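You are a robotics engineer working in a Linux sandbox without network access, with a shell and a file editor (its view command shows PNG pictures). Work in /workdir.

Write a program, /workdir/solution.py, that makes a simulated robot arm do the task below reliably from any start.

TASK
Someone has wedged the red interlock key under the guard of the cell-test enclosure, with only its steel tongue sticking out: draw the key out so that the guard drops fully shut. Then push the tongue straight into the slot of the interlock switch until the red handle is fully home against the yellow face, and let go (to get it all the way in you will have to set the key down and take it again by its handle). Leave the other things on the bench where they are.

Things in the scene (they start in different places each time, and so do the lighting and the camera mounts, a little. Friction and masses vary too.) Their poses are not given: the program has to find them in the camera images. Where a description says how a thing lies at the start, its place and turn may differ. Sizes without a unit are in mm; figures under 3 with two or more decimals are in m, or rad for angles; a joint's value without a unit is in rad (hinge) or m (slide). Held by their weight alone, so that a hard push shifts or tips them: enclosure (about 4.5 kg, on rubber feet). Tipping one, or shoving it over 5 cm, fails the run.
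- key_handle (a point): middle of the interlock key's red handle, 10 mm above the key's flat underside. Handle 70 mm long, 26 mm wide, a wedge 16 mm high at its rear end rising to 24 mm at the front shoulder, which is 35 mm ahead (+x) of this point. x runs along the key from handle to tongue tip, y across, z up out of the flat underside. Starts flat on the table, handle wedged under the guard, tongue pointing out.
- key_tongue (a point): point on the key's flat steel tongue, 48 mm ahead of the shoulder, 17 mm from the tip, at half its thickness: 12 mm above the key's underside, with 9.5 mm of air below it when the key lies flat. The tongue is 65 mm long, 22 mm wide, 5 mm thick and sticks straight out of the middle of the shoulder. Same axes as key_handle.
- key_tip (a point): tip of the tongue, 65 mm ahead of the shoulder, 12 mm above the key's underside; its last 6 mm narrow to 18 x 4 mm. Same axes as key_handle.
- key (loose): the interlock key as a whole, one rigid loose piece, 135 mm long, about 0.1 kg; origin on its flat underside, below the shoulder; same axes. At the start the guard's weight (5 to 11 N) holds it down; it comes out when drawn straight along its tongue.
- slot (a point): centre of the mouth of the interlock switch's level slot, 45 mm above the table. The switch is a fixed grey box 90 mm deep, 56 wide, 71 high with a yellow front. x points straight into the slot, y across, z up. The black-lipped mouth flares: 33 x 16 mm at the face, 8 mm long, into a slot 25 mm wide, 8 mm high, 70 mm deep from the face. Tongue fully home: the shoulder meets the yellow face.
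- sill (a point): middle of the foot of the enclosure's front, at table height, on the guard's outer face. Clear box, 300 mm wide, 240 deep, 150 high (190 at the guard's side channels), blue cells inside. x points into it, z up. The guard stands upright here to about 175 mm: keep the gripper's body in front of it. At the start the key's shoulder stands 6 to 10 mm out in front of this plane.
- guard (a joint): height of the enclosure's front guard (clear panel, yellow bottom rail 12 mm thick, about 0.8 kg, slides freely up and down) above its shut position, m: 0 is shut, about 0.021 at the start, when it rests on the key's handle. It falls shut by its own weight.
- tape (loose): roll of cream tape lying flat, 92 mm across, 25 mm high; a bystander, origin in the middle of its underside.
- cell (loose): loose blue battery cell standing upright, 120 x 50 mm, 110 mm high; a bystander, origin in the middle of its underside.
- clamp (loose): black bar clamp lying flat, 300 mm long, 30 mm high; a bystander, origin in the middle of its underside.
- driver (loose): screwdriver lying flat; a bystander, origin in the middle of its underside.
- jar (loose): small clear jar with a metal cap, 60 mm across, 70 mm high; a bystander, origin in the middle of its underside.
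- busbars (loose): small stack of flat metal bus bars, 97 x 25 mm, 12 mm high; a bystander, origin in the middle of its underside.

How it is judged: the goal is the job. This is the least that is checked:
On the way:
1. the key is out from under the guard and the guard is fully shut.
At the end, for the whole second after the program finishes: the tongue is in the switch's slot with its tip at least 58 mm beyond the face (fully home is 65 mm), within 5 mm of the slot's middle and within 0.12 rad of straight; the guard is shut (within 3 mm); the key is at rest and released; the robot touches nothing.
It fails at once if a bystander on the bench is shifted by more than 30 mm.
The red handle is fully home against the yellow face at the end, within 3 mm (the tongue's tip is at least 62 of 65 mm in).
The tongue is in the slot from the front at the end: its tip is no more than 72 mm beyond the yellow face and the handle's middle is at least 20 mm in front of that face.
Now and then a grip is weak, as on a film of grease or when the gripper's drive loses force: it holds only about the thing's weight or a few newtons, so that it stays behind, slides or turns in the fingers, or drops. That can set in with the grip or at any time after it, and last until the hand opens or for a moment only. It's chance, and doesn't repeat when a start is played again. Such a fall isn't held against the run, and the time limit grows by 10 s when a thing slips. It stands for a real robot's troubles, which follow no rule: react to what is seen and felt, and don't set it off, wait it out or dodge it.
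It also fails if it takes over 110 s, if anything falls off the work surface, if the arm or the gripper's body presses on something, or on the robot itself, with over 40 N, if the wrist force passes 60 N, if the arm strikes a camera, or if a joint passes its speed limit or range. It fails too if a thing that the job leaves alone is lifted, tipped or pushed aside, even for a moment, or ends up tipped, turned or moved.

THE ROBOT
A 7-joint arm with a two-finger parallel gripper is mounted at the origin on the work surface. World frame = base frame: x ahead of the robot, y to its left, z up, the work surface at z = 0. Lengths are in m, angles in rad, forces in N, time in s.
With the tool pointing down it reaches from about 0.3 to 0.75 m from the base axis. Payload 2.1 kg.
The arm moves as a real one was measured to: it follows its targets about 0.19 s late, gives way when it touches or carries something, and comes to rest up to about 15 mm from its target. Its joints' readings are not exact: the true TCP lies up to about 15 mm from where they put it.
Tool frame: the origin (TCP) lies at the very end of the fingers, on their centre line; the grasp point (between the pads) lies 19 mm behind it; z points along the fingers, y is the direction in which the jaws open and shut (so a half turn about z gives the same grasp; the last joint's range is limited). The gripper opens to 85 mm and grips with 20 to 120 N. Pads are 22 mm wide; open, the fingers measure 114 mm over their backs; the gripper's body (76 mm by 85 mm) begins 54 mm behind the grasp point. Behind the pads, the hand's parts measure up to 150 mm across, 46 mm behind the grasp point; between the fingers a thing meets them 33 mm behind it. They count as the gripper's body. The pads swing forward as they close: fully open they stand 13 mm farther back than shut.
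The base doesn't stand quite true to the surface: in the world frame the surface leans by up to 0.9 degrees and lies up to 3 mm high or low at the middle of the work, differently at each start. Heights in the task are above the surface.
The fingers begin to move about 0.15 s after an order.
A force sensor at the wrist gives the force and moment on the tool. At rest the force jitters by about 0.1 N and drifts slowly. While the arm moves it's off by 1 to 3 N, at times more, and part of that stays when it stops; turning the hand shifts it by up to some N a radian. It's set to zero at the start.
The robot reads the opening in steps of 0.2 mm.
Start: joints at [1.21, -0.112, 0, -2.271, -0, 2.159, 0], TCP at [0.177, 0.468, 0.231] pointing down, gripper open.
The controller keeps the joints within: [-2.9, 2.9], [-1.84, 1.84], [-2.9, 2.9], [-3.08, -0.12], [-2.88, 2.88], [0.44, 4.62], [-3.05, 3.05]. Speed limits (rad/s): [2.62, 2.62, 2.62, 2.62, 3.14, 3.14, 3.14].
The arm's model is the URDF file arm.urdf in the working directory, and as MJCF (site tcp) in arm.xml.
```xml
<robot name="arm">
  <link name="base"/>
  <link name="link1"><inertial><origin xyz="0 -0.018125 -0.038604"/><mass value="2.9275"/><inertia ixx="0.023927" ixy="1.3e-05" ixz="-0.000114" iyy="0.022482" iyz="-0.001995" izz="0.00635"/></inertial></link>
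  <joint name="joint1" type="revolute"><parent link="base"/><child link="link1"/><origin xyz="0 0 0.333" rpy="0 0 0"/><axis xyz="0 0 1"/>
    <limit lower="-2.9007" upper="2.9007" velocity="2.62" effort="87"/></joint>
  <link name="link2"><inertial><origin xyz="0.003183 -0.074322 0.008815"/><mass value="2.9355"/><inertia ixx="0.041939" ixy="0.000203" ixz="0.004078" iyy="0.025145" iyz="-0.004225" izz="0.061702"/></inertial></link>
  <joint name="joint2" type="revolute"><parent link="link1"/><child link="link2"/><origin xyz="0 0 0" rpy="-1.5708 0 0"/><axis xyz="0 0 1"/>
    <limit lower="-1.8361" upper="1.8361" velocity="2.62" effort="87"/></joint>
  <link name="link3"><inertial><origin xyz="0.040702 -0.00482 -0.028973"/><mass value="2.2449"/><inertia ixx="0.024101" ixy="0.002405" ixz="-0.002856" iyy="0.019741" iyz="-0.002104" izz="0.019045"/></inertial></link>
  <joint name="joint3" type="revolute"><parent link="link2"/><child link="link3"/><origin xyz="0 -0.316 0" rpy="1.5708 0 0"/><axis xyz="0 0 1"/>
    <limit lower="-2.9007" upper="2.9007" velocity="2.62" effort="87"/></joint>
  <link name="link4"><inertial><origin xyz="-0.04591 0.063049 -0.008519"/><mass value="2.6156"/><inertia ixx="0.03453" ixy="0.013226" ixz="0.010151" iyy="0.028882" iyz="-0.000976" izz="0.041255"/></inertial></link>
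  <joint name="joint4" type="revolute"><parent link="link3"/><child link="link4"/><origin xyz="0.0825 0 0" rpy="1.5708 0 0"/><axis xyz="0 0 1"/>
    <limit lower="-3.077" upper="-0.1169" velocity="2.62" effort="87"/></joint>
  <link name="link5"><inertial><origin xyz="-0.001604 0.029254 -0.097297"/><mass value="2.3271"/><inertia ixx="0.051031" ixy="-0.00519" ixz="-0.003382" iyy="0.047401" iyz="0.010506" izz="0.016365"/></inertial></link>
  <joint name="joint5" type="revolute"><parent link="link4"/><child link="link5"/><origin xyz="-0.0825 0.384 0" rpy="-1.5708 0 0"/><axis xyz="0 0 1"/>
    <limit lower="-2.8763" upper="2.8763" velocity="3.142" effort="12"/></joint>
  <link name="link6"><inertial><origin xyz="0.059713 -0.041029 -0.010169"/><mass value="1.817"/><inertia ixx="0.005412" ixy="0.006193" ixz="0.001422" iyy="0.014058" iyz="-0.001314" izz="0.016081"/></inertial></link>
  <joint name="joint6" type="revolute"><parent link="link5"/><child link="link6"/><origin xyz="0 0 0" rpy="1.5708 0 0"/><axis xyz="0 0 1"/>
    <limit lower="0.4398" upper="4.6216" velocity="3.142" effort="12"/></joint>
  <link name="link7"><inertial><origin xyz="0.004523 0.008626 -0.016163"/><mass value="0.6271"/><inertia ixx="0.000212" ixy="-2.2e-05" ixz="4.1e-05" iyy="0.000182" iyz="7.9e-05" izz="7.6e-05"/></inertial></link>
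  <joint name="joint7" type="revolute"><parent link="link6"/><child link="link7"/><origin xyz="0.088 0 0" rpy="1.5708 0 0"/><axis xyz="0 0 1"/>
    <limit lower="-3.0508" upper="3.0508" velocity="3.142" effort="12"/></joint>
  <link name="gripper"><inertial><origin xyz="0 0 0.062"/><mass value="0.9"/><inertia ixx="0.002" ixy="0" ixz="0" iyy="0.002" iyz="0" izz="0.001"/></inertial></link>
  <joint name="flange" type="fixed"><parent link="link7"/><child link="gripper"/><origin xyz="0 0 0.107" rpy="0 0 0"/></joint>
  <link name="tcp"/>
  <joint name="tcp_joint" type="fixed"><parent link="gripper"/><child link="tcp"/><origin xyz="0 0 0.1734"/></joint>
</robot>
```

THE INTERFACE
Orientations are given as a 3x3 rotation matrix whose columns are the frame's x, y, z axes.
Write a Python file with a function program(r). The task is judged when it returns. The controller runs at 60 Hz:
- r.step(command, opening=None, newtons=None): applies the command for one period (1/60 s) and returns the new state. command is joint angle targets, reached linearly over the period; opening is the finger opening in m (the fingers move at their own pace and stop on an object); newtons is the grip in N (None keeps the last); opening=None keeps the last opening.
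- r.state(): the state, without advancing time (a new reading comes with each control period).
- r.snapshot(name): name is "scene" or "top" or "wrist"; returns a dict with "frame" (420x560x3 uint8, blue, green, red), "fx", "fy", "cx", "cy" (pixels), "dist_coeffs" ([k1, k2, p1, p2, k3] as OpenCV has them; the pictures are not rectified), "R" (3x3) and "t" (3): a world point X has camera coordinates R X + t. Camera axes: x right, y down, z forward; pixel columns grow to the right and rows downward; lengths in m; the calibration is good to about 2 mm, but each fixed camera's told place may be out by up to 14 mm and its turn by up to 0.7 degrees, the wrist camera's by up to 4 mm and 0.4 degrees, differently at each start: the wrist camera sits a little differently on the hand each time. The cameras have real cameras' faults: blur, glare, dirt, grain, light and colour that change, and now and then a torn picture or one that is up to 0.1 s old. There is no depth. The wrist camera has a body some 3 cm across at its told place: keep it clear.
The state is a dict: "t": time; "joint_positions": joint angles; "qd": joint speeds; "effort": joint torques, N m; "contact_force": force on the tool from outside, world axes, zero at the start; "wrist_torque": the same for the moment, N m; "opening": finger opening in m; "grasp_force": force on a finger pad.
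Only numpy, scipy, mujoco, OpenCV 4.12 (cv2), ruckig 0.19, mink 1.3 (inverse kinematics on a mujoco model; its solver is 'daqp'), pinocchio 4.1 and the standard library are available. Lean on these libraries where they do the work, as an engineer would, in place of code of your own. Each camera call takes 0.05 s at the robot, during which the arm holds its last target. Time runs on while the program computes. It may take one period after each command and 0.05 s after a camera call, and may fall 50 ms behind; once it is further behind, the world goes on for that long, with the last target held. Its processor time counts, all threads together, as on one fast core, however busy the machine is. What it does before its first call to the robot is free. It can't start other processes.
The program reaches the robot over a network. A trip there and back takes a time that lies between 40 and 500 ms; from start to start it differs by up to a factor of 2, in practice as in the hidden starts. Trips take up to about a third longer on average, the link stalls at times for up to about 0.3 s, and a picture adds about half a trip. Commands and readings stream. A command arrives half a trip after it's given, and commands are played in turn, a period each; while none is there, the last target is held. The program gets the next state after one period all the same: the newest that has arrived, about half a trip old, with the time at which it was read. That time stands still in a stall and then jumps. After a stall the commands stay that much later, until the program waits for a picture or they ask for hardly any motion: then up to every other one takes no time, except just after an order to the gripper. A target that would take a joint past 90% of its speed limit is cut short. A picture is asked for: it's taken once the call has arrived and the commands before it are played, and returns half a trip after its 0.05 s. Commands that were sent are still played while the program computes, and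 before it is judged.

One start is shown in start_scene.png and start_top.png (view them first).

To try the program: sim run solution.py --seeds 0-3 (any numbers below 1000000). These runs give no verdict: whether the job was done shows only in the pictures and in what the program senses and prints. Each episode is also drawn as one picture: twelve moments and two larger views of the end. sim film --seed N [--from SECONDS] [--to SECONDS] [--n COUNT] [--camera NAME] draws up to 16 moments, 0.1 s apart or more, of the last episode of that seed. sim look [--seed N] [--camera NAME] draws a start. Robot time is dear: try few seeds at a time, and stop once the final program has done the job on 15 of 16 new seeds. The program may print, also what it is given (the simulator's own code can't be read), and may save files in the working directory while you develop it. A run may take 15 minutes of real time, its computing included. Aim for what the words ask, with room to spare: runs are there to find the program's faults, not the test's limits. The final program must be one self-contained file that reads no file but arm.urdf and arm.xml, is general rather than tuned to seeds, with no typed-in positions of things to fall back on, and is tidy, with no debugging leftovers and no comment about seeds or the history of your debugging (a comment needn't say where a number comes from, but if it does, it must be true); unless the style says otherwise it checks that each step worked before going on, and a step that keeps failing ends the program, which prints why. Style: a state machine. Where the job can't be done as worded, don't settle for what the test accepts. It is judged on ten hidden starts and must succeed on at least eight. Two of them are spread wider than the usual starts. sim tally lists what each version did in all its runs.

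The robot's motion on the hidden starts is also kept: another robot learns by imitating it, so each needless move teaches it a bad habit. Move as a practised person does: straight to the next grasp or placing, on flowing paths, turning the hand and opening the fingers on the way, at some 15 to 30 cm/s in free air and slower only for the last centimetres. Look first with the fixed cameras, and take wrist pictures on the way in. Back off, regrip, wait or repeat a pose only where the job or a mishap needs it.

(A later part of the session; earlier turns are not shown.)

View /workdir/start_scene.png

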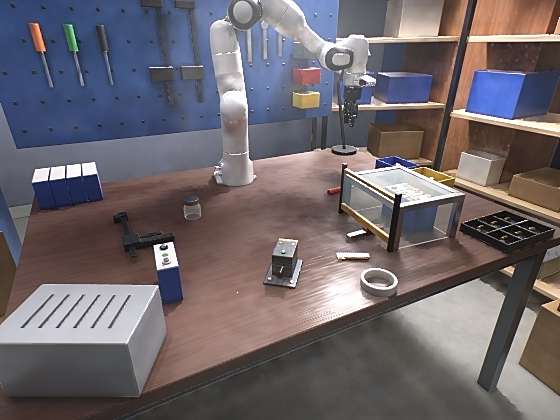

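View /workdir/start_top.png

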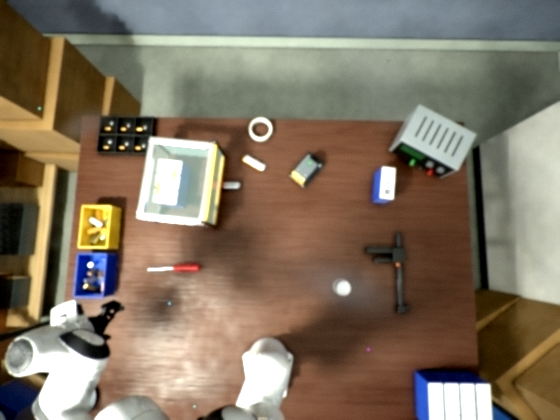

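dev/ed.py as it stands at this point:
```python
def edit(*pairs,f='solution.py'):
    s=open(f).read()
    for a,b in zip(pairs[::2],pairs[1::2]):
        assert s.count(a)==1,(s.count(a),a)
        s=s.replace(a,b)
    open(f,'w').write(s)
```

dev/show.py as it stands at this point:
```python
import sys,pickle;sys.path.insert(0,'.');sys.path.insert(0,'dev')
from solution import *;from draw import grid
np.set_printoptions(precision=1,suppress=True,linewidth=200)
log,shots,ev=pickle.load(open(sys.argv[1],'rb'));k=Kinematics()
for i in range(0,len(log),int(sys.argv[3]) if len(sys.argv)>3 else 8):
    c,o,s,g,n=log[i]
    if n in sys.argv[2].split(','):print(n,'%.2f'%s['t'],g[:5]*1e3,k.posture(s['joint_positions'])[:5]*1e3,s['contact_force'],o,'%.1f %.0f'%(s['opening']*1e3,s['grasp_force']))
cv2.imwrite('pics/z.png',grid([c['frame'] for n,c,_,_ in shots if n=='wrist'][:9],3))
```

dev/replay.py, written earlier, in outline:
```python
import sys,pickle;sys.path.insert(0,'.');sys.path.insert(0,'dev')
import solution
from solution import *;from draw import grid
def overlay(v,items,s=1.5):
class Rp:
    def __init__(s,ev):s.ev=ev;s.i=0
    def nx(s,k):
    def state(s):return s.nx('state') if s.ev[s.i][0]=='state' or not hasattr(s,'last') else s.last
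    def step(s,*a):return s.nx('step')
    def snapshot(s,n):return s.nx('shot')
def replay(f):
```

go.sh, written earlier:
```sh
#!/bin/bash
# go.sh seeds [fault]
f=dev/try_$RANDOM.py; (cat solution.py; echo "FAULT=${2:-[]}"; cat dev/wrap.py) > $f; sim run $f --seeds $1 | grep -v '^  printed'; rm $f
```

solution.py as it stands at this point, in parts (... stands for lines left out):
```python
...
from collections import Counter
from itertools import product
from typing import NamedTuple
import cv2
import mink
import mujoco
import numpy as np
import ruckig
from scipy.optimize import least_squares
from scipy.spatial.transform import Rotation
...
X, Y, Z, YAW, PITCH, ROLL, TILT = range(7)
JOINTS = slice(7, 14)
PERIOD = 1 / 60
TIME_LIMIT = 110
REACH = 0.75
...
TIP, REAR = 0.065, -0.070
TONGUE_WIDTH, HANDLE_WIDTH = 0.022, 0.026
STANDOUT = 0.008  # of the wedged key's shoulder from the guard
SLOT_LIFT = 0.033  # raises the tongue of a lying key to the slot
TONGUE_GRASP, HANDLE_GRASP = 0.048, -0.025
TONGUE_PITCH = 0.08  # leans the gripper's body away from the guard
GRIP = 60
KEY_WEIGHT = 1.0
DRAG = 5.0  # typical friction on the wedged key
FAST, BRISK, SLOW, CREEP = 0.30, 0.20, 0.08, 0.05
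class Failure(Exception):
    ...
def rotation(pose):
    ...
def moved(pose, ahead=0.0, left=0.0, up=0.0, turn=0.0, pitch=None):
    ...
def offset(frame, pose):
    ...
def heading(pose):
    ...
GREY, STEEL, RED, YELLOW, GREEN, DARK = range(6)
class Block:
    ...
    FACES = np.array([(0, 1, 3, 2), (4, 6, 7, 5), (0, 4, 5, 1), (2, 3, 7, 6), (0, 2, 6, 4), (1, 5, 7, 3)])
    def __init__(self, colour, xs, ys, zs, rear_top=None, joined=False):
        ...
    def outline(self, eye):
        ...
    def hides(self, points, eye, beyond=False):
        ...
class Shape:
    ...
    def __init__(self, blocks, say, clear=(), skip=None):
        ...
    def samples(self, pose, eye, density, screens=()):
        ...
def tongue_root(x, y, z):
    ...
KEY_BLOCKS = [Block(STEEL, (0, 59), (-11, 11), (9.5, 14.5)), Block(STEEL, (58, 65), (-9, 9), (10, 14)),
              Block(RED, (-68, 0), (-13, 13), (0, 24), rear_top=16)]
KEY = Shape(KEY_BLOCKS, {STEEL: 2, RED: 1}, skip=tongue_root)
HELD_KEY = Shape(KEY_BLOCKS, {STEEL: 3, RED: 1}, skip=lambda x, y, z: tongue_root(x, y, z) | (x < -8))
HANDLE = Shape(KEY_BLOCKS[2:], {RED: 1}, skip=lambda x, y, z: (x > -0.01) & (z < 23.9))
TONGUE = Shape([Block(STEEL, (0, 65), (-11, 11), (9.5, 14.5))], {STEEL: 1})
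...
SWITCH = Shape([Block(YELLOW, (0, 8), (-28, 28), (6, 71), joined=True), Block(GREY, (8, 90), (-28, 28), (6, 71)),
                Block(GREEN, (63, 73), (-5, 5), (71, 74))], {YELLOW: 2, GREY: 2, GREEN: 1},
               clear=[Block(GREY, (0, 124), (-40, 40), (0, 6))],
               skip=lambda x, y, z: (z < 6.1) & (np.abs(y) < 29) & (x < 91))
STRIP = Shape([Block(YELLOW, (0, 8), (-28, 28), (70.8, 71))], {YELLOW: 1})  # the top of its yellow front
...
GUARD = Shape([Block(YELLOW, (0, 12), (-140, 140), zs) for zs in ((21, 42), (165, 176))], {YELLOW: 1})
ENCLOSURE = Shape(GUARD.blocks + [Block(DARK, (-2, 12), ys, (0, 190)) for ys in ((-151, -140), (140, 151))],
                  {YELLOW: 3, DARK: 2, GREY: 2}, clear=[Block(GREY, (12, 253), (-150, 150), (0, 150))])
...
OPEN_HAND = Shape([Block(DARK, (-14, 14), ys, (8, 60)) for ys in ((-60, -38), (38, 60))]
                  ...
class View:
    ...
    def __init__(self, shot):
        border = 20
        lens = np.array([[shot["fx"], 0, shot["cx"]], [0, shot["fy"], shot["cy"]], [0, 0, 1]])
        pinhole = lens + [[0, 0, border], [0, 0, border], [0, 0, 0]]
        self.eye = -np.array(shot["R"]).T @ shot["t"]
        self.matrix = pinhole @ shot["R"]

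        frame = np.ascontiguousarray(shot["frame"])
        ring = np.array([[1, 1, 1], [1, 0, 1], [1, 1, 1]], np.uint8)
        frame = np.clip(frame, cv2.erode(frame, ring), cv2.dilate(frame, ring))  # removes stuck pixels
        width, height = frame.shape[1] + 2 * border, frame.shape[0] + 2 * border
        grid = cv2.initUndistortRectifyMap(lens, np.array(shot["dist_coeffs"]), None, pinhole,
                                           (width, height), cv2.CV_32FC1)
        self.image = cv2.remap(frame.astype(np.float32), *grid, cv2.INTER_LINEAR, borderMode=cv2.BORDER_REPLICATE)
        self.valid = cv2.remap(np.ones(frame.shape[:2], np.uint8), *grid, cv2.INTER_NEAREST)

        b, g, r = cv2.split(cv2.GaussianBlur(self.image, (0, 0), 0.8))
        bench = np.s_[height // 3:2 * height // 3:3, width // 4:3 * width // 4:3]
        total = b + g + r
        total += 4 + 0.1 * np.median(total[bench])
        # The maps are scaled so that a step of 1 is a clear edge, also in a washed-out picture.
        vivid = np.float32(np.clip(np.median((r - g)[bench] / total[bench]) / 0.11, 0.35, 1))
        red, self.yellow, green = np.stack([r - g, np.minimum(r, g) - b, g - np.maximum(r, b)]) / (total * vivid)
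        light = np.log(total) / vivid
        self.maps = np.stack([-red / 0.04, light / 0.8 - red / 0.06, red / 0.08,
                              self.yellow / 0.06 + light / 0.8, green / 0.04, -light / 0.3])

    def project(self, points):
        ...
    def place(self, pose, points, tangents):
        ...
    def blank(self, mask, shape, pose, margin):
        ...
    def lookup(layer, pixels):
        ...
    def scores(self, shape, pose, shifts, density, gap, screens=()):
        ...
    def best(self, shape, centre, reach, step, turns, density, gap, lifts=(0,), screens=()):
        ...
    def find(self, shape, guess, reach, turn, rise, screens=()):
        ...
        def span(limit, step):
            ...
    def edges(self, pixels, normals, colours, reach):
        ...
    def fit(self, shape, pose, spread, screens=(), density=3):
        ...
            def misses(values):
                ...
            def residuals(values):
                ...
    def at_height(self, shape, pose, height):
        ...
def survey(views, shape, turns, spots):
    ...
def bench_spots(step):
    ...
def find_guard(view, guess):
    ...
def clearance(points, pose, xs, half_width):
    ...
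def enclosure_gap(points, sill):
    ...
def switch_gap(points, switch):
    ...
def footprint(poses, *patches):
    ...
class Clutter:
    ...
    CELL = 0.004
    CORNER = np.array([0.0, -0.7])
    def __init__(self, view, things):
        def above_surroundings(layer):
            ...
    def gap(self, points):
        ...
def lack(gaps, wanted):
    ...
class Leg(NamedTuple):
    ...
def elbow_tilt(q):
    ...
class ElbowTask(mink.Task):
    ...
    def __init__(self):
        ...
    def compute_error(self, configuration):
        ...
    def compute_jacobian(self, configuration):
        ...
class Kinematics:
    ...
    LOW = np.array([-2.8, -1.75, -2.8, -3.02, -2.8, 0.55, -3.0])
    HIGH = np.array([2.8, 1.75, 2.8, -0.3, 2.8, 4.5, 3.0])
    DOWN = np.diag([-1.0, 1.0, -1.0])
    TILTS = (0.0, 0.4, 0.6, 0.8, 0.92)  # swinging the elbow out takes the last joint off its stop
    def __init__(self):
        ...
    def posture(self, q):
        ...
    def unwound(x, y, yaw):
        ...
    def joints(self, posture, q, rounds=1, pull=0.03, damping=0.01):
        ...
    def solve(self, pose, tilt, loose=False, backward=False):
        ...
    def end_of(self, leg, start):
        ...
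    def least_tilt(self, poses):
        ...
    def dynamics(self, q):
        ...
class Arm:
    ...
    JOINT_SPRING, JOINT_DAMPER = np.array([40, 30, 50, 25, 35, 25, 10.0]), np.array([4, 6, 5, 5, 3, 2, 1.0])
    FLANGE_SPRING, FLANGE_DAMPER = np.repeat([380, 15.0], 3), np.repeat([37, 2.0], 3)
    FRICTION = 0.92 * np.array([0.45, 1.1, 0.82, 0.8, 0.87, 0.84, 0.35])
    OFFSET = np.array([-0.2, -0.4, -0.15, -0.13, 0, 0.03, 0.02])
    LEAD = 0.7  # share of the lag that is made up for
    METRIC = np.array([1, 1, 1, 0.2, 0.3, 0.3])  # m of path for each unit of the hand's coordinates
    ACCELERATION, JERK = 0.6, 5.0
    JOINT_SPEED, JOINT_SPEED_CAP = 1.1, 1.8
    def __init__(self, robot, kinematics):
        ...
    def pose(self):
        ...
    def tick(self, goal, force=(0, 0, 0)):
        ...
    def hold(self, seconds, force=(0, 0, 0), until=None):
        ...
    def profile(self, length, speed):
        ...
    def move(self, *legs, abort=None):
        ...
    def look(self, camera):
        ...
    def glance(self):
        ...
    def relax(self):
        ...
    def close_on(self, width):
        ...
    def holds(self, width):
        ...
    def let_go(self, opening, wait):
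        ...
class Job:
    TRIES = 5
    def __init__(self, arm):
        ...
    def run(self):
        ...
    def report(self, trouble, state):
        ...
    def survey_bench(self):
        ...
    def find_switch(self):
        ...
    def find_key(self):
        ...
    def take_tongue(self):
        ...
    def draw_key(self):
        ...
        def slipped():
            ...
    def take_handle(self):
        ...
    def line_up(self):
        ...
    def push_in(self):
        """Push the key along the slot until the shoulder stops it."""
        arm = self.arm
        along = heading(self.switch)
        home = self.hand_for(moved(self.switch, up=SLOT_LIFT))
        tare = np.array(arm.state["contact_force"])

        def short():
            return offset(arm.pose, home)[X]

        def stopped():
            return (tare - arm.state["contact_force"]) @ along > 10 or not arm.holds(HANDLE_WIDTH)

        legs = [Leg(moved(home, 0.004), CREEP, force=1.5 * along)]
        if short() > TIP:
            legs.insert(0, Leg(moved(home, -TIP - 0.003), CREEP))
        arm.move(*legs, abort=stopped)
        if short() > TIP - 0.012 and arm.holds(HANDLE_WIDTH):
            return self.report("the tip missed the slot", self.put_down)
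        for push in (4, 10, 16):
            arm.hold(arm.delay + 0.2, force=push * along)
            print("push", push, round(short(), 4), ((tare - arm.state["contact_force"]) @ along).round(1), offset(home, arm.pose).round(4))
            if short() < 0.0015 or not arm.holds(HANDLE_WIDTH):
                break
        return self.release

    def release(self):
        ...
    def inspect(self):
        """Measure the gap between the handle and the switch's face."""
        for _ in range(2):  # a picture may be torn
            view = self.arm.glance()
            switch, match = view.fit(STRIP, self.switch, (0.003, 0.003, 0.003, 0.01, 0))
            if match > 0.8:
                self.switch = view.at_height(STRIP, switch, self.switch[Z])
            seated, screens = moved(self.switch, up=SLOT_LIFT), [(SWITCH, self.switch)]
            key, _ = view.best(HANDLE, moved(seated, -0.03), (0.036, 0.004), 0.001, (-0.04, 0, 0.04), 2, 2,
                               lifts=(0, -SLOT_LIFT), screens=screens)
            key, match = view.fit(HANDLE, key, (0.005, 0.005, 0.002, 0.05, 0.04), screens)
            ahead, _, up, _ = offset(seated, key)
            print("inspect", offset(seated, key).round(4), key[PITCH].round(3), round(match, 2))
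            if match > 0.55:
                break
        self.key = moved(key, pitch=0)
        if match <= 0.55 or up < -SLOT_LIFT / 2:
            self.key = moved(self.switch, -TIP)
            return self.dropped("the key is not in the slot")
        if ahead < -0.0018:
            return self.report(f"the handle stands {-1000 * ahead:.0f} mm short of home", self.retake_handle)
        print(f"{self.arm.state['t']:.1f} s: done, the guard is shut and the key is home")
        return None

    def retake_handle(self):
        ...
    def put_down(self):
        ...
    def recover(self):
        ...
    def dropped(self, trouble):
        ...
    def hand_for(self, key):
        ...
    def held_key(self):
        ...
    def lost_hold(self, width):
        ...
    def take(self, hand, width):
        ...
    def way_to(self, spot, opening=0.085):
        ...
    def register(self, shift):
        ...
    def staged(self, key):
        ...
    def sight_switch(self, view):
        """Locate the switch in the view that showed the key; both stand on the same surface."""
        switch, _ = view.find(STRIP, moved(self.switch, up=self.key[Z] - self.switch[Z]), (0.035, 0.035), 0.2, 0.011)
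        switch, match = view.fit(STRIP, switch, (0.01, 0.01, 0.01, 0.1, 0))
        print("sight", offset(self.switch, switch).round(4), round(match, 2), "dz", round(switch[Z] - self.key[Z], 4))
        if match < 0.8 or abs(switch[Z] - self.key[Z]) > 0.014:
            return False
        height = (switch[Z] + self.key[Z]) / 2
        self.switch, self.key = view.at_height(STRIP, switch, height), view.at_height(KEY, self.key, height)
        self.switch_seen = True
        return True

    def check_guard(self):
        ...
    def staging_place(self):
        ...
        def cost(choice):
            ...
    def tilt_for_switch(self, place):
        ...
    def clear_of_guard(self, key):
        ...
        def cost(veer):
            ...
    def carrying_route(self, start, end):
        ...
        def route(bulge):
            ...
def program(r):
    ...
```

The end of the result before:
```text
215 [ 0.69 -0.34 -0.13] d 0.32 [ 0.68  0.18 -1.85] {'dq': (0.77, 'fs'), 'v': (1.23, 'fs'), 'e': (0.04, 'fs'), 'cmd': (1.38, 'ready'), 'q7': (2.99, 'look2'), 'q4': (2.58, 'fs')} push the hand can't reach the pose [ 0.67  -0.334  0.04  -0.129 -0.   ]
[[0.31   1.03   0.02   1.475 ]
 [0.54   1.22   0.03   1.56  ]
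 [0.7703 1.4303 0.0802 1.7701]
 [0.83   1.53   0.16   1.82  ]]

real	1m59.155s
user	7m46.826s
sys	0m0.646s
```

```bash
cd /workdir && export OMP_NUM_THREADS=1; for f in data/run_*.pkl; do python dev/replay.py $f 2>&1 | grep -E '^sight' | head -1; done > /tmp/a.txt
python - <<'EOF'
import sys;sys.path.insert(0,'dev')
from ed import edit
edit("(0.035, 0.035), 0.2, 0.011)\n        switch, match","(0.035, 0.035), 0.2, 0.005)\n        switch, match",
'''        def stopped():
            return (tare - arm.state["contact_force"]) @ along > 10 or not arm.holds(HANDLE_WIDTH)
''','''        def outside():
            return short() > TIP - 0.012

        def slack():
            return arm.state["grasp_force"] < 0.4 * GRIP and outside()

        def stopped():
            return (tare - arm.state["contact_force"]) @ along > 8 or slack() or not arm.holds(HANDLE_WIDTH)
''',
'''        arm.move(*legs, abort=stopped)
        if short() > TIP - 0.012 and arm.holds(HANDLE_WIDTH):
            return self.report("the tip missed the slot", self.put_down)
''','''        if not arm.move(*legs, abort=stopped) and outside():
            if not arm.hold(arm.delay, until=lambda: not outside()):
                return self.report("the tip has not entered the slot", self.put_down)
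            return self.report("the grip gave way for a moment", self.push_in)
''')
EOF
for f in data/run_*.pkl; do python dev/replay.py $f 2>&1 | grep -E '^sight' | head -1; done > /tmp/b.txt; paste /tmp/a.txt /tmp/b.txt
```

```text
sight [-0.0074  0.0024 -0.0015  0.0301] 1.0 dz 0.0032	sight [-0.0074  0.0024 -0.0015  0.0301] 1.0 dz 0.0032
sight [ 0.0018 -0.0001 -0.0045  0.0026] 1.0 dz 0.0017	sight [ 0.0018 -0.0001 -0.0045  0.0026] 1.0 dz 0.0017
sight [ 0.0002  0.0066 -0.0063  0.0112] 1.0 dz 0.0004	sight [ 0.0002  0.0066 -0.0063  0.0112] 1.0 dz 0.0004
sight [-0.0001  0.0102  0.0022  0.0258] 1.0 dz 0.0012	sight [-0.0001  0.0102  0.0022  0.0258] 1.0 dz 0.0012
sight [-0.0036  0.0044 -0.0033  0.0097] 1.0 dz 0.0031	sight [-0.0036  0.0044 -0.0033  0.0097] 1.0 dz 0.0031
sight [-0.0039 -0.0036 -0.0007  0.0032] 1.0 dz 0.001	sight [-0.0039 -0.0036 -0.0007  0.0032] 1.0 dz 0.001
sight [0.0014 0.0027 0.0051 0.0728] 1.0 dz 0.0016	sight [0.0014 0.0027 0.0051 0.0728] 1.0 dz 0.0016
sight [-0.0033 -0.0007  0.0025  0.044 ] 1.0 dz 0.003	sight [-0.0033 -0.0007  0.0025  0.044 ] 1.0 dz 0.003
sight [0.0037 0.0023 0.0008 0.0532] 0.9 dz 0.0029	sight [0.0037 0.0023 0.0008 0.0532] 0.9 dz 0.0029
sight [-0.0063 -0.0072 -0.0008  0.0199] 1.0 dz 0.0019	sight [-0.0063 -0.0072 -0.0008  0.0199] 1.0 dz 0.0019
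sight [-0.0006 -0.0022  0.0027  0.0211] 1.0 dz 0.0017	sight [-0.0006 -0.0022  0.0027  0.0211] 1.0 dz 0.0017
sight [-0.0079 -0.0066 -0.0073  0.0056] 1.0 dz 0.0024	sight [-0.0079 -0.0066 -0.0073  0.0056] 1.0 dz 0.0024
sight [0.0023 0.0011 0.006  0.0486] 0.83 dz 0.013	sight [ 0.0025 -0.0011 -0.0023  0.0477] 1.0 dz 0.0047
sight [-0.0029  0.0022 -0.0018  0.0083] 1.0 dz 0.0035	sight [-0.0029  0.0022 -0.0018  0.0083] 1.0 dz 0.0035
```

```bash
cd /workdir && python - <<'EOF'
import sys;sys.path.insert(0,'dev')
from ed import edit
edit('''        def slack():
            return arm.state["grasp_force"] < 0.4 * GRIP and outside()

        def stopped():
            return (tare - arm.state["contact_force"]) @ along > 8 or slack() or not arm.holds(HANDLE_WIDTH)
''','''        def blocked():
            return (tare - arm.state["contact_force"]) @ along > 10

        def in_trouble():
            return blocked() or not arm.holds(HANDLE_WIDTH) or outside() and arm.state["grasp_force"] < 0.4 * GRIP
''','''        if not arm.move(*legs, abort=stopped) and outside():
            if not arm.hold(arm.delay, until=lambda: not outside()):
                return self.report("the tip has not entered the slot", self.put_down)
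            return self.report("the grip gave way for a moment", self.push_in)
''','''        finished = arm.move(*legs, abort=in_trouble)
        if outside():
            arm.hold(arm.delay, until=blocked)  # the readings lag behind the arm
        if not arm.holds(HANDLE_WIDTH):
            return self.report("the handle slipped out of the fingers", self.release)
        if outside():
            return self.report("the tip has not entered the slot", self.put_down)
        if not finished and not blocked():
            return self.report("the push was cut short", self.push_in)
''')
EOF
bash dev/go.sh 121,0,148 | cut -c1-220
```

```text
seed 121: ran (26.4 s, 0.39 s of it while the program computed)
  peaks (forces smoothed over 0.04 s; joint_speed as a share of its limit): {'wrist_N': 15.07, 'joint_speed': 0.51}
    [0.0 survey_bench] [1.4 find_key] key [ 0.613   0.0716  0.0083 -1.5296 -0.0019] 0.99
    [6.0 take_tongue] take [ 0.0003  0.0008  0.0016 -0.0005] 0.003 0.01991
    [8.2 draw_key] guard 0.92 0.02 0.91
    [13.8 find_key] key [ 0.3181 -0.0607  0.0033 -0.323   0.0016] 0.96
    sight [ 0.0026 -0.0013 -0.002   0.048 ] 1.0 dz 0.003
    [15.9 take_handle] take [ 0.0067 -0.0032  0.0023 -0.0028] -0.007 0.024435000000000002
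    [18.1 line_up] line_up [-0.0007 -0.0049 -0.0039  0.0029] -0.015 0.0029 0.9
    [19.9 push_in] push 4 -0.0001 3.4 [ 0.0001 -0.0022  0.0008 -0.0013]
    [22.3 release] [23.8 inspect] inspect [-0.0002 -0.0001  0.     -0.0037] 0.012 0.99
    24.8 s: done, the guard is shut and the key is home
    data/run_25645338.pkl
seed 0: ran (38.74 s, 1.25 s of it while the program computed)
  peaks (forces smoothed over 0.04 s; joint_speed as a share of its limit): {'wrist_N': 6.28, 'joint_speed': 0.41}
    [0.0 survey_bench] [1.2 find_key] key [ 0.4871  0.2691  0.0164 -1.6782 -0.0016] 0.92
    [5.0 take_tongue] take [ 0.0008  0.0012  0.0011 -0.0001] 0.002 0.019005
    [7.1 draw_key] 7.6 s: the tongue slipped out of the fingers
    [7.6 recover] [7.9 find_key] key [ 0.4877  0.2678  0.016  -1.6469 -0.0152] 0.92
    [9.9 take_tongue] take [0.0006 0.0005 0.0007 0.001 ] 0.002 0.019186
    [12.1 draw_key] guard 0.71 0.021 0.59
    [17.4 find_key] key [ 0.5172 -0.2708  0.0088 -0.3006 -0.0097] 0.95
    sight [-0.0001  0.0036 -0.0065  0.0111] 1.0 dz 0.0011
    [19.3 take_handle] take [-0.0004  0.0004  0.0008  0.0005] -0.001 0.024978
    [21.4 line_up] line_up [-0.0002  0.0004 -0.0022  0.0167] -0.025 0.0006 0.92
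    [23.1 push_in] push 4 -0.0004 3.4 [ 0.0004 -0.0003  0.0015 -0.001 ]
    [25.6 release] [26.9 inspect] inspect [-0.0102 -0.0035 -0.0318 -0.0514] 0.024 0.54
    inspect [-0.0105 -0.0028 -0.0327 -0.0172] 0.006 0.49
    29.2 s: the key is not in the slot
    [29.2 recover] [29.5 find_key] key [ 0.6393 -0.2833  0.012  -1.911   0.0025] 0.22
    31.3 s: the key is not to be seen
    [31.3 find_key] key [ 0.6373 -0.2849  0.0001 -1.9068  0.0025] 0.21
    32.3 s: the key is not to be seen
    [32.3 find_key] key [ 0.6373 -0.2852  0.0002 -1.9107  0.0056] 0.21
    33.3 s: the key is not to be seen
    [33.3 find_key] key [ 0.6371 -0.2852 -0.     -1.9083  0.0025] 0.21
    34.2 s: the key is not to be seen
    [34.2 find_key] key [ 0.6388 -0.2853  0.0181 -1.9075  0.0017] 0.24
    35.2 s: the key is not to be seen
    [35.2 find_key] key [ 0.5755 -0.1518  0.019   0.5502 -0.0047] 0.19
    36.1 s: the key is not to be seen
    [36.1 find_key] key [ 0.6372 -0.2853  0.0001 -1.9099  0.0026] 0.21
    37.1 s: the key is not to be seen
    giving up: find_key keeps failing: the key is not to be seen
    data/run_25689761.pkl
seed 148: ran (22.32 s, 0.35 s of it while the program computed)
  peaks (forces smoothed over 0.04 s; joint_speed as a share of its limit): {'wrist_N': 8.76, 'joint_speed': 0.47}
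    [0.0 survey_bench] [0.9 find_key] key [ 0.5051  0.2216  0.0108 -1.5495 -0.001 ] 0.68
    [4.8 take_tongue] take [ 0.0008  0.0009  0.0011 -0.0002] 0.002 0.01991
    [6.7 draw_key] guard 0.99 0.02 1.0
    [11.5 find_key] key [ 0.3676 -0.2117  0.0021 -0.1144  0.0124] 0.82
    sight [-0.0077 -0.0072 -0.0065  0.0083] 1.0 dz 0.0022
    [13.2 take_handle] take [0.0002 0.0006 0.0006 0.0004] -0.002 0.024978
    [15.0 line_up] line_up [ 0.0003  0.0025 -0.0015 -0.0014] 0.01 0.0021 0.7
    [16.4 push_in] push 4 -0.0017 1.8 [0.0017 0.0003 0.     0.0002]
    [18.8 release] [20.2 inspect] inspect [-0.0003  0.0005 -0.0003  0.0014] -0.019 0.81
    20.9 s: done, the guard is shut and the key is home
    data/run_25638745.pkl
seed 0 drawn, picture: /workdir/pics/film_35_0.png
seed 121 drawn, picture: /workdir/pics/film_35_121.png
seed 148 drawn, picture: /workdir/pics/film_35_148.png
3 run
```

```bash
cd /workdir && python dev/replay.py data/run_25689761.pkl | tail -3; python dev/show.py data/run_25689761.pkl push_in,release 6 > /tmp/s.txt; tail -32 /tmp/s.txt | cut -c1-180;  python dev/replay.py data/run_25689761.pkl >/dev/null
```

View /workdir/pics/z.png

```text
37.1 s: the key is not to be seen
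giving up: find_key keeps failing: the key is not to be seen
peak [-14.8537  -3.8929  24.9059] 21.4083 take_handle
push_in 23.97 [ 561.  -282.9   50.1 -341.5   -1.2] [ 534.6 -274.    51.6 -335.8   -4.1] [-7.7 -5.2 -1.5] 0.0 24.1 61
push_in 24.06 [ 565.7 -284.6   50.1 -341.5   -1.2] [ 539.3 -275.6   51.7 -339.5   -7. ] [-7.9 -5.  -1.9] 0.0 24.1 61
push_in 24.06 [ 570.4 -286.2   50.1 -341.5   -1.2] [ 539.3 -275.6   51.7 -339.5   -7. ] [-7.9 -5.  -1.9] 0.0 24.1 61
push_in 24.06 [ 575.1 -287.9   50.1 -341.5   -1.2] [ 539.3 -275.6   51.7 -339.5   -7. ] [-7.9 -5.  -1.9] 0.0 24.1 61
push_in 24.38 [ 579.8 -289.6   50.1 -341.5   -1.2] [ 554.6 -280.7   51.9 -342.1  -10.9] [-7.8 -5.  -1.1] 0.0 24.1 61
push_in 24.48 [ 584.5 -291.3   50.1 -341.5   -1.2] [ 558.8 -282.3   51.9 -342.1  -11.2] [-7.9 -5.4 -1.2] 0.0 24.1 61
push_in 24.55 [ 589.2 -292.9   50.1 -341.5   -1.2] [ 561.1 -282.9   51.8 -342.1  -11.3] [-7.3 -5.1 -1.2] 0.0 24.1 61
push_in 24.64 [ 593.9 -294.6   50.1 -341.5   -1.2] [ 562.7 -283.1   51.6 -342.1  -11.2] [-7.8 -4.6 -1.2] 0.0 24.1 61
push_in 24.77 [ 598.7 -296.3   50.1 -341.5   -1.2] [ 565.2 -284.4   51.4 -342.2  -10.8] [-8.4 -4.9 -1.2] 0.0 24.1 61
push_in 24.88 [ 603.1 -297.9   50.1 -341.5   -1.2] [ 569.1 -286.4   51.6 -342.3  -10.9] [-7.8 -4.9 -1.1] 0.0 24.1 61
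push_in 24.96 [ 604.6 -298.4   50.1 -341.5   -1.2] [ 572.4 -287.7   51.8 -342.4  -11.1] [-7.9 -4.9 -1.4] 0.0 24.1 61
push_in 25.02 [ 604.6 -298.4   50.1 -341.5   -1.2] [ 575.1 -288.6   51.9 -342.3  -11.2] [-7.8 -5.4 -1.3] 0.0 24.1 61
push_in 25.17 [ 604.6 -298.4   50.1 -341.5   -1.2] [ 582.4 -290.8   52.2 -342.   -11.3] [-7.6 -5.2 -1.3] 0.0 24.1 61
push_in 25.24 [ 604.6 -298.4   50.1 -341.5   -1.2] [ 586.  -292.    52.2 -342.   -11.3] [-7.4 -5.8 -1. ] 0.0 24.1 61
push_in 25.37 [ 604.6 -298.4   50.1 -341.5   -1.2] [ 591.8 -294.    52.2 -341.9  -11.2] [-7.8 -5.2 -0.9] 0.0 24.1 61
push_in 25.46 [ 604.6 -298.4   50.1 -341.5   -1.2] [ 596.1 -295.6   52.2 -342.   -11.2] [-8.  -4.9 -1.5] 0.0 24.1 61
push_in 25.57 [ 604.6 -298.4   50.1 -341.5   -1.2] [ 601.1 -297.4   52.1 -342.   -11.1] [-11.   -3.7   3. ] 0.0 24.1 61
release 25.65 [ 601.1 -297.5   51.6 -342.6   -3.6] [ 601.1 -297.6   51.3 -342.7    0.3] [-10.9  -4.   -0.4] 0.05 24.1 61
release 25.77 [ 601.1 -297.5   51.6 -342.6   -3.6] [ 601.  -297.5   50.8 -342.6    5. ] [-10.8  -4.1   0.1] 0.05 24.1 61
release 25.85 [ 601.1 -297.5   51.6 -342.6   -3.6] [ 601.1 -297.5   50.8 -342.7    5. ] [-12.6  -3.5   0.3] 0.05 24.1 61
release 25.98 [ 601.1 -297.5   51.6 -342.6   -3.6] [ 601.2 -297.6   50.9 -342.8    5.3] [-13.6  -3.2   0.5] 0.05 24.1 61
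release 26.05 [ 600.9 -297.5   52.1 -342.6   -3.6] [ 601.2 -297.5   50.9 -342.8    5.4] [-13.5  -3.1   0.5] 0.05 24.1 61
release 26.15 [ 599.3 -296.9   56.1 -342.6   -3.6] [ 601.2 -297.6   50.9 -342.9    5.5] [-13.7  -3.3   0.4] 0.05 24.1 61
release 26.23 [ 595.6 -295.6   65.2 -342.6   -3.6] [ 601.2 -297.6   50.9 -342.8    5.5] [-13.6  -3.3   0.5] 0.05 24.1 61
release 26.38 [ 591.1 -294.    76.  -342.5   -3.6] [ 601.2 -297.4   50.9 -342.6    5.4] [-7.9 -5.4  0.4] 0.065 36.0 0
release 26.48 [ 584.7 -292.1   84.6 -341.6   -3.4] [ 601.2 -297.4   50.9 -342.6    5.3] [-7.7 -5.2  0.4] 0.065 49.6 0
release 26.57 [ 574.8 -289.6   89.3 -339.2   -2.8] [ 601.2 -297.4   50.9 -342.6    5.4] [-7.7 -5.3  0.2] 0.065 50.0 0
release 26.68 [ 561.4 -286.3   92.6 -335.5   -1.9] [ 601.3 -297.3   51.3 -342.4    4.9] [-7.5 -5.3 -0.4] 0.065 50.0 0
release 26.74 [ 547.4 -283.    95.9 -331.7   -1. ] [ 600.8 -296.8   53.5 -341.2    3.2] [-7.6 -5.6 -0.8] 0.065 50.0 0
release 26.80 [ 537.5 -280.6   98.2 -328.9   -0.3] [ 600.  -296.3   57.2 -339.7    0.3] [-7.7 -5.5 -0.5] 0.065 50.0 0
release 26.92 [ 533.2 -279.6   99.2 -327.7   -0. ] [ 596.5 -295.1   68.5 -338.5   -3.4] [-7.5 -4.8 -0.4] 0.065 50.0 0
release 26.92 [ 532.7 -279.4   99.3 -327.6   -0. ] [ 596.5 -295.1   68.5 -338.5   -3.4] [-7.5 -4.8 -0.4] 0.065 50.0 0
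```

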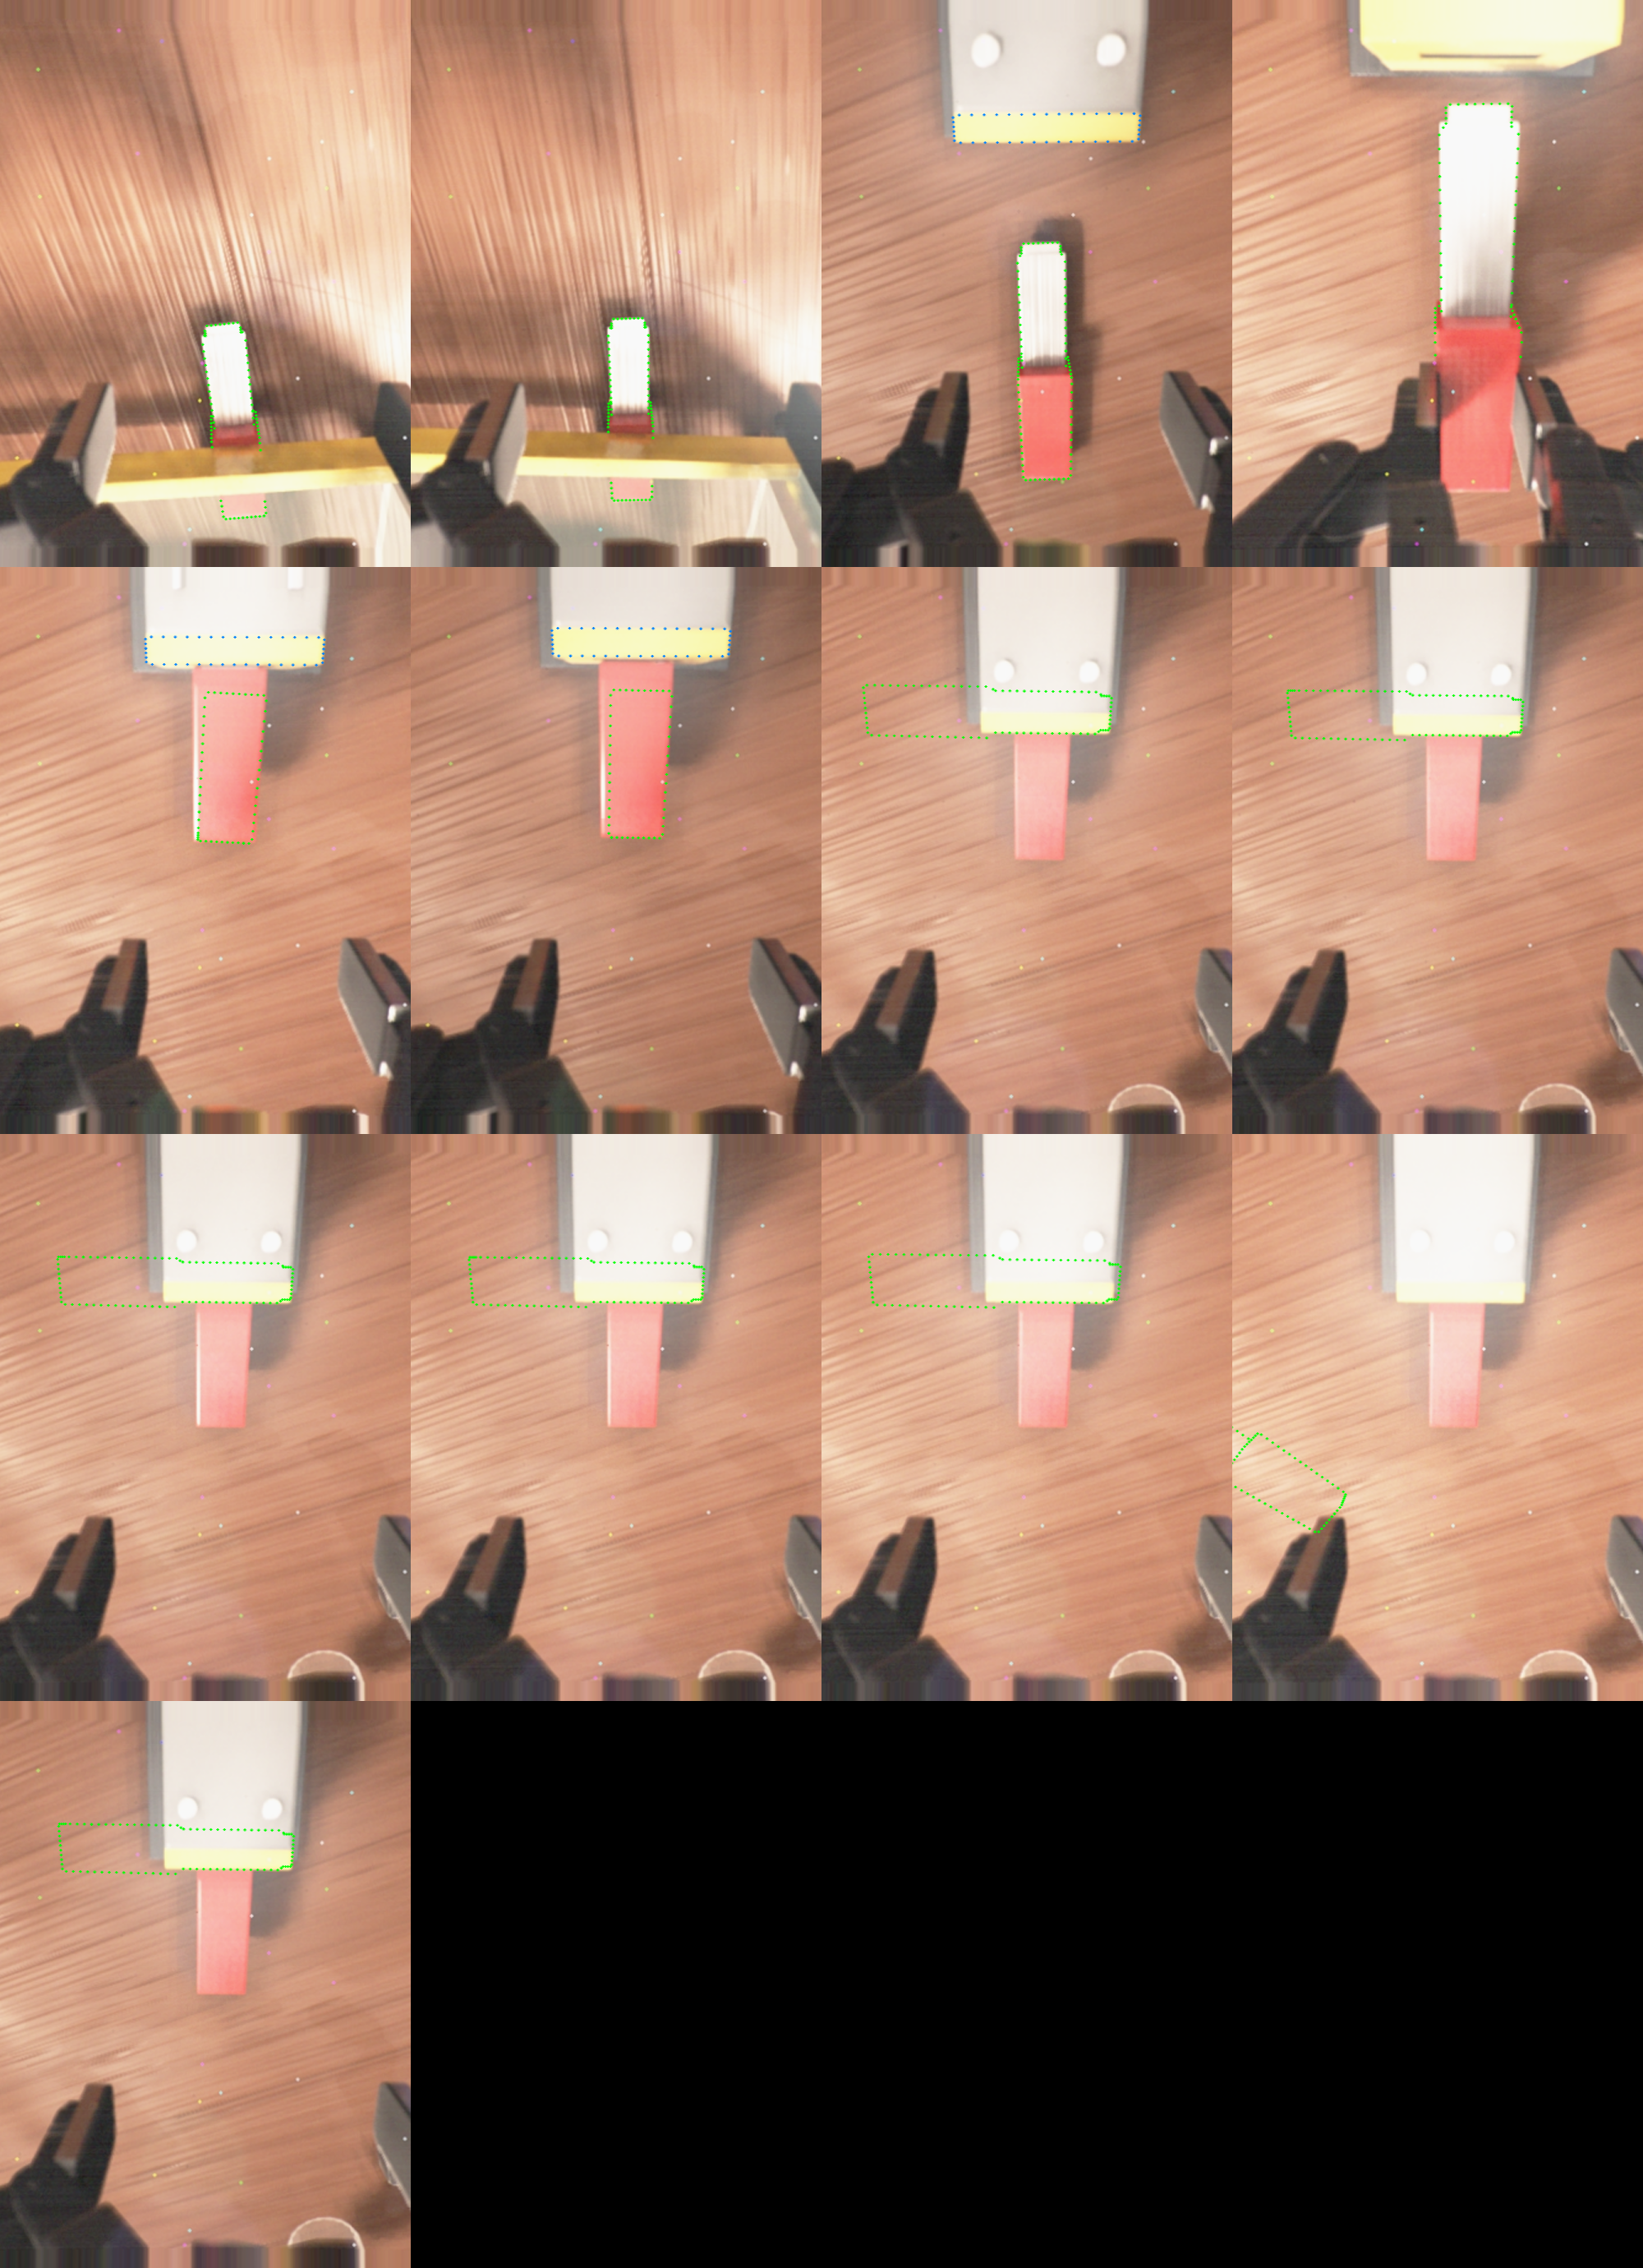

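```bash
cd /workdir && export OMP_NUM_THREADS=1; cat > dev/rall.py <<'EOF'
import sys,glob,io,contextlib,re;sys.path.insert(0,'dev')
import replay
def one(f):
    o=io.StringIO()
    with contextlib.redirect_stdout(o):
        try:replay.replay(f)
        except Exception as e:print('exc',e)
    return f[9:17]+' '+' | '.join(re.sub(r'\s+',' ',l if l[:3]in('ins','lin') else l[:3]+l.split(']')[1]) for l in o.getvalue().splitlines() if l[:3] in('key','lin','ins'))[:230]
from multiprocessing import Pool
print('\n'.join(Pool(4).map(one,sorted(glob.glob('data/run_*.pkl')))))
EOF
python dev/rall.py; python - <<'EOF'
import sys;sys.path.insert(0,'dev')
from ed import edit
edit('''        light = np.log(total) / vivid
        self.maps = np.stack([-red / 0.04, light / 0.8 - red / 0.06, red / 0.08,''','''        pink = (r - 2 * g + b) / (total * vivid)  # tells an overexposed handle from the orange wood
        light = np.log(total) / vivid
        self.maps = np.stack([-red / 0.04, light / 0.8 - red / 0.06, pink / 0.08,''',
'''moved(seated, -0.03), (0.036, 0.004), 0.001, (-0.04, 0, 0.04), 2, 2,
                               lifts=(0, -SLOT_LIFT), screens=screens)''','''moved(seated, -0.02), (0.025, 0.004), 0.001, (-0.04, 0, 0.04), 2, 2,
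                               screens=screens)''',
'ahead, _, up, _ = offset(seated, key)','ahead = offset(seated, key)[X]','if match <= 0.55 or up < -SLOT_LIFT / 2:','if match <= 0.55:')
EOF
echo; python dev/rall.py
```

```text
22478046 key 0.94 | key 0.78 | key 0.74 | key 0.78 | key 0.79 | key 0.8 | key 0.53
22479790 key 0.96 | key 0.96 | line_up [-0.0013 0.0023 -0.0024 0.0119] -0.014 0.0015 0.88 | inspect [-0.001 0.0014 -0. -0.0003] -0.002 0.99
22676977 key 0.93 | key 0.96 | line_up [ 0.0003 0.001 -0.0014 -0.0007] 0.001 0.0015 0.94 | inspect [-0.0009 0.0014 -0.0003 -0.0005] -0.018 0.99
22677117 key 0.97 | key 0.84 | line_up [ 0. 0.0014 -0.0013 0.0143] -0.019 0.0001 0.88 | inspect [-0.0107 -0.003 -0.0329 -0.0119] 0.005 0.56
22680141 key 0.93 | key 0.94 | line_up [-0.0001 -0.001 -0.0038 -0.0005] -0.008 0.0033 0.91 | inspect [-0.0005 0.0015 -0.0002 -0.0007] 0.022 0.97
22692141 key 0.96 | key 0.93 | line_up [-0.0002 0.0012 -0.0034 0.0082] -0.014 0.0024 0.91 | inspect [-0.0004 0.0013 -0.0006 0.0018] -0.03 0.96
23111517 key 0.96 | key 0.86 | key 0.62 | key 0.96 | key 0.96 | key 0.95
23210241 key 0.69 | key 0.91 | key 0.94 | line_up [ 0.0011 0.0015 -0.0002 0.013 ] -0.0 0.0002 0.82 | inspect [-0.0238 0.0015 -0.0028 -0.002 ] -0.045 1.0 | inspect [-0.0004 0.0015 -0.0003 -0.0176] -0.019 0.99
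23268676 key 0.96 | key 0.93 | key 0.96 | line_up [-0.0018 0.0002 -0.0016 0.0078] -0.002 0.0015 0.89 | inspect [-0.0004 -0.0002 -0.0004 0.0026] -0.029 0.94
23423772 key 0.97 | key 0.96 | key 0.92 | line_up [-0.0002 0.004 -0.0014 -0.004 ] 0.002 0.0016 0.92 | inspect [-0.001 0.0012 -0.0001 0.0049] -0.011 1.0
23500044 key 0.98 | key 0.96 | line_up [ 0.0005 0.0006 -0.0041 0.022 ] -0.02 0.0028 0.94 | inspect [-0.0001 0.0013 -0.0003 -0.0028] -0.012 1.0
23599495 key 0.64 | key 0.59 | key 0.8 | key 0.8 | key 0.85 | key 0.78 | key 0.42 | key 0.96 | line_up [ 0.0021 0.0027 -0.0022 0.0031] 0.002 0.0024 0.65 | inspect [-0.0007 0.0015 -0.0014 0.0047] -0.028 0.99
23692173 key 0.91 | key 0.94 | line_up [-0.0038 0.0012 -0.0028 0.0086] 0.018 0.004 0.91 | inspect [-0.0581 0.0062 -0.0006 0.0277] -0.011 0.46 | inspect [-0.0786 0.0084 -0.0328 0.1077] -0.005 1.0 | key 0.97 | line_up [-0.0022 -0. -0.0034 0.
24529507 key 0.67 | key 0.8 | line_up [ 0.0003 0.0025 -0.0018 -0.001 ] 0.005 0.0022 0.7 | inspect [-0.0002 0.0007 -0.0003 0.0021] -0.012 0.78
24545696 key 0.98 | key 0.96 | line_up [-0.0002 -0.0039 -0.0025 -0.0035] -0.013 0.0016 0.9 | inspect [-0.0004 0.0014 0.0008 -0.003 ] 0.02 1.0
24580926 key 0.99 | key 0.97 | line_up [ 0. 0.0012 -0.0023 0.0124] -0.017 0.0012 0.92 | key 0.94 | line_up [-0.0006 0.002 -0.0021 0.0127] -0.014 0.0012 0.91 | inspect [ 0.0002 -0.0009 -0.0004 0.0017] -0.001 1.0
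25638745 key 0.68 | key 0.82 | line_up [ 0.0003 0.0025 -0.0015 -0.0014] 0.01 0.0021 0.7 | inspect [-0.0003 0.0005 -0.0003 0.0014] -0.019 0.81
25645338 key 0.99 | key 0.96 | line_up [-0.0007 -0.0049 -0.0039 0.0029] -0.015 0.0029 0.9 | inspect [-0.0002 -0.0001 0. -0.0037] 0.012 0.99
25689761 key 0.92 | key 0.92 | key 0.95 | line_up [-0.0002 0.0004 -0.0022 0.0167] -0.025 0.0006 0.92 | inspect [-0.0102 -0.0035 -0.0318 -0.0514] 0.024 0.54 | inspect [-0.0105 -0.0028 -0.0327 -0.0172] 0.006 0.49 | key 0.22 | key 0.21 | key 

22478046 key 0.95 | key 0.84 | key 0.84 | key 0.75 | key 0.76 | key 0.75 | key 0.75
22479790 key 0.97 | key 0.96 | line_up [-0.0013 0.0023 -0.0024 0.0118] -0.014 0.0015 0.87 | inspect [-0.001 0.0014 -0. -0.0001] -0.001 0.96
22676977 key 0.94 | key 0.95 | line_up [ 0.0003 0.001 -0.0013 -0.0004] 0.002 0.0014 0.95 | inspect [-0.0009 0.0014 -0.0004 -0.0005] -0.019 0.99
22677117 key 0.97 | key 0.9 | line_up [-0. 0.0014 -0.0014 0.0149] -0.021 0.0001 0.88 | inspect [-0.0002 0.0009 0.0002 -0.0069] -0.001 0.84
22680141 key 0.96 | key 0.94 | line_up [-0.0001 -0.001 -0.0036 -0.0006] -0.006 0.0032 0.91 | inspect [-0.0005 0.0015 -0.0002 -0.0013] 0.022 0.99
22692141 key 0.97 | key 0.94 | line_up [-0.0002 0.0012 -0.0034 0.0082] -0.014 0.0024 0.91 | inspect [-0.0003 0.0013 -0.0006 0.0008] -0.021 1.0
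23111517 key 0.95 | key 0.51 | key 0.59 | key 0.97 | key 0.96 | key 0.95 | key 0.95 | key 0.95
23210241 key 0.77 | key 0.93 | key 0.95 | line_up [ 0.0011 0.0015 -0.0002 0.0131] -0.0 0.0002 0.83 | inspect [-0.0239 0.0015 -0.0029 -0.0027] -0.047 1.0 | inspect [-0.0001 0.0015 -0.0001 -0.0181] 0.011 0.99
23268676 key 0.98 | key 0.93 | key 0.96 | line_up [-0.0017 0.0002 -0.0017 0.0078] -0.003 0.0015 0.89 | inspect [ 0. -0.0002 -0.0002 0.0015] 0.004 0.99
23423772 key 0.97 | key 0.94 | key 0.91 | line_up [-0.0002 0.004 -0.0014 -0.0039] 0.002 0.0016 0.92 | inspect [-0.001 0.0012 -0. 0.0049] -0.011 1.0
23500044 key 0.98 | key 0.96 | line_up [ 0.0005 0.0006 -0.0041 0.0219] -0.019 0.0028 0.94 | inspect [-0.0001 0.0013 -0.0004 -0.0028] -0.013 1.0
23599495 key 0.65 | key 0.6 | key 0.79 | key 0.77 | key 0.85 | key 0.78 | key 0.42 | key 0.96 | line_up [ 0.002 0.0027 -0.0022 0.0033] 0.004 0.0025 0.65 | inspect [-0.0007 0.0015 -0.0014 0.0046] -0.028 0.99
23692173 key 0.92 | key 0.94 | line_up [-0.0038 0.0012 -0.0028 0.0085] 0.018 0.004 0.9 | inspect [-0.0425 0.0056 -0.0004 -0.0071] -0.008 0.33 | inspect [-0.0437 0.0057 -0.0005 -0.0052] -0.011 0.28 | key 0.97 | line_up [-0.0022 -0.0001 -0.0
24529507 key 0.67 | key 0.81 | line_up [ 0.0003 0.0025 -0.0018 -0.0009] 0.006 0.0022 0.7 | inspect [-0.0001 0.0007 -0.0002 0.0015] 0.005 0.96
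24545696 key 0.98 | key 0.96 | line_up [-0.0002 -0.0039 -0.0025 -0.0034] -0.013 0.0017 0.9 | inspect [-0.0004 0.0014 0.0007 -0.0032] 0.021 1.0
24580926 key 0.99 | key 0.97 | line_up [ 0. 0.0012 -0.0023 0.0126] -0.018 0.0011 0.9 | key 0.94 | line_up [-0.0006 0.0019 -0.0022 0.0143] -0.019 0.001 0.9 | inspect [ 0.0002 -0.0009 -0.0005 0.0005] -0.002 1.0
25638745 key 0.69 | key 0.84 | line_up [ 0.0002 0.0025 -0.0015 -0.0011] 0.01 0.0021 0.7 | inspect [-0.0002 0.0005 -0.0002 0.0008] -0.011 0.81
25645338 key 0.98 | key 0.96 | line_up [-0.0007 -0.0049 -0.0039 0.0029] -0.015 0.003 0.9 | inspect [-0.0002 -0.0001 0. -0.004 ] 0.013 0.99
25689761 key 0.93 | key 0.92 | key 0.96 | line_up [-0.0003 0.0003 -0.0022 0.0172] -0.024 0.0007 0.92 | inspect [ 0.0001 0.0012 -0.0001 0.0229] 0.012 0.56
```

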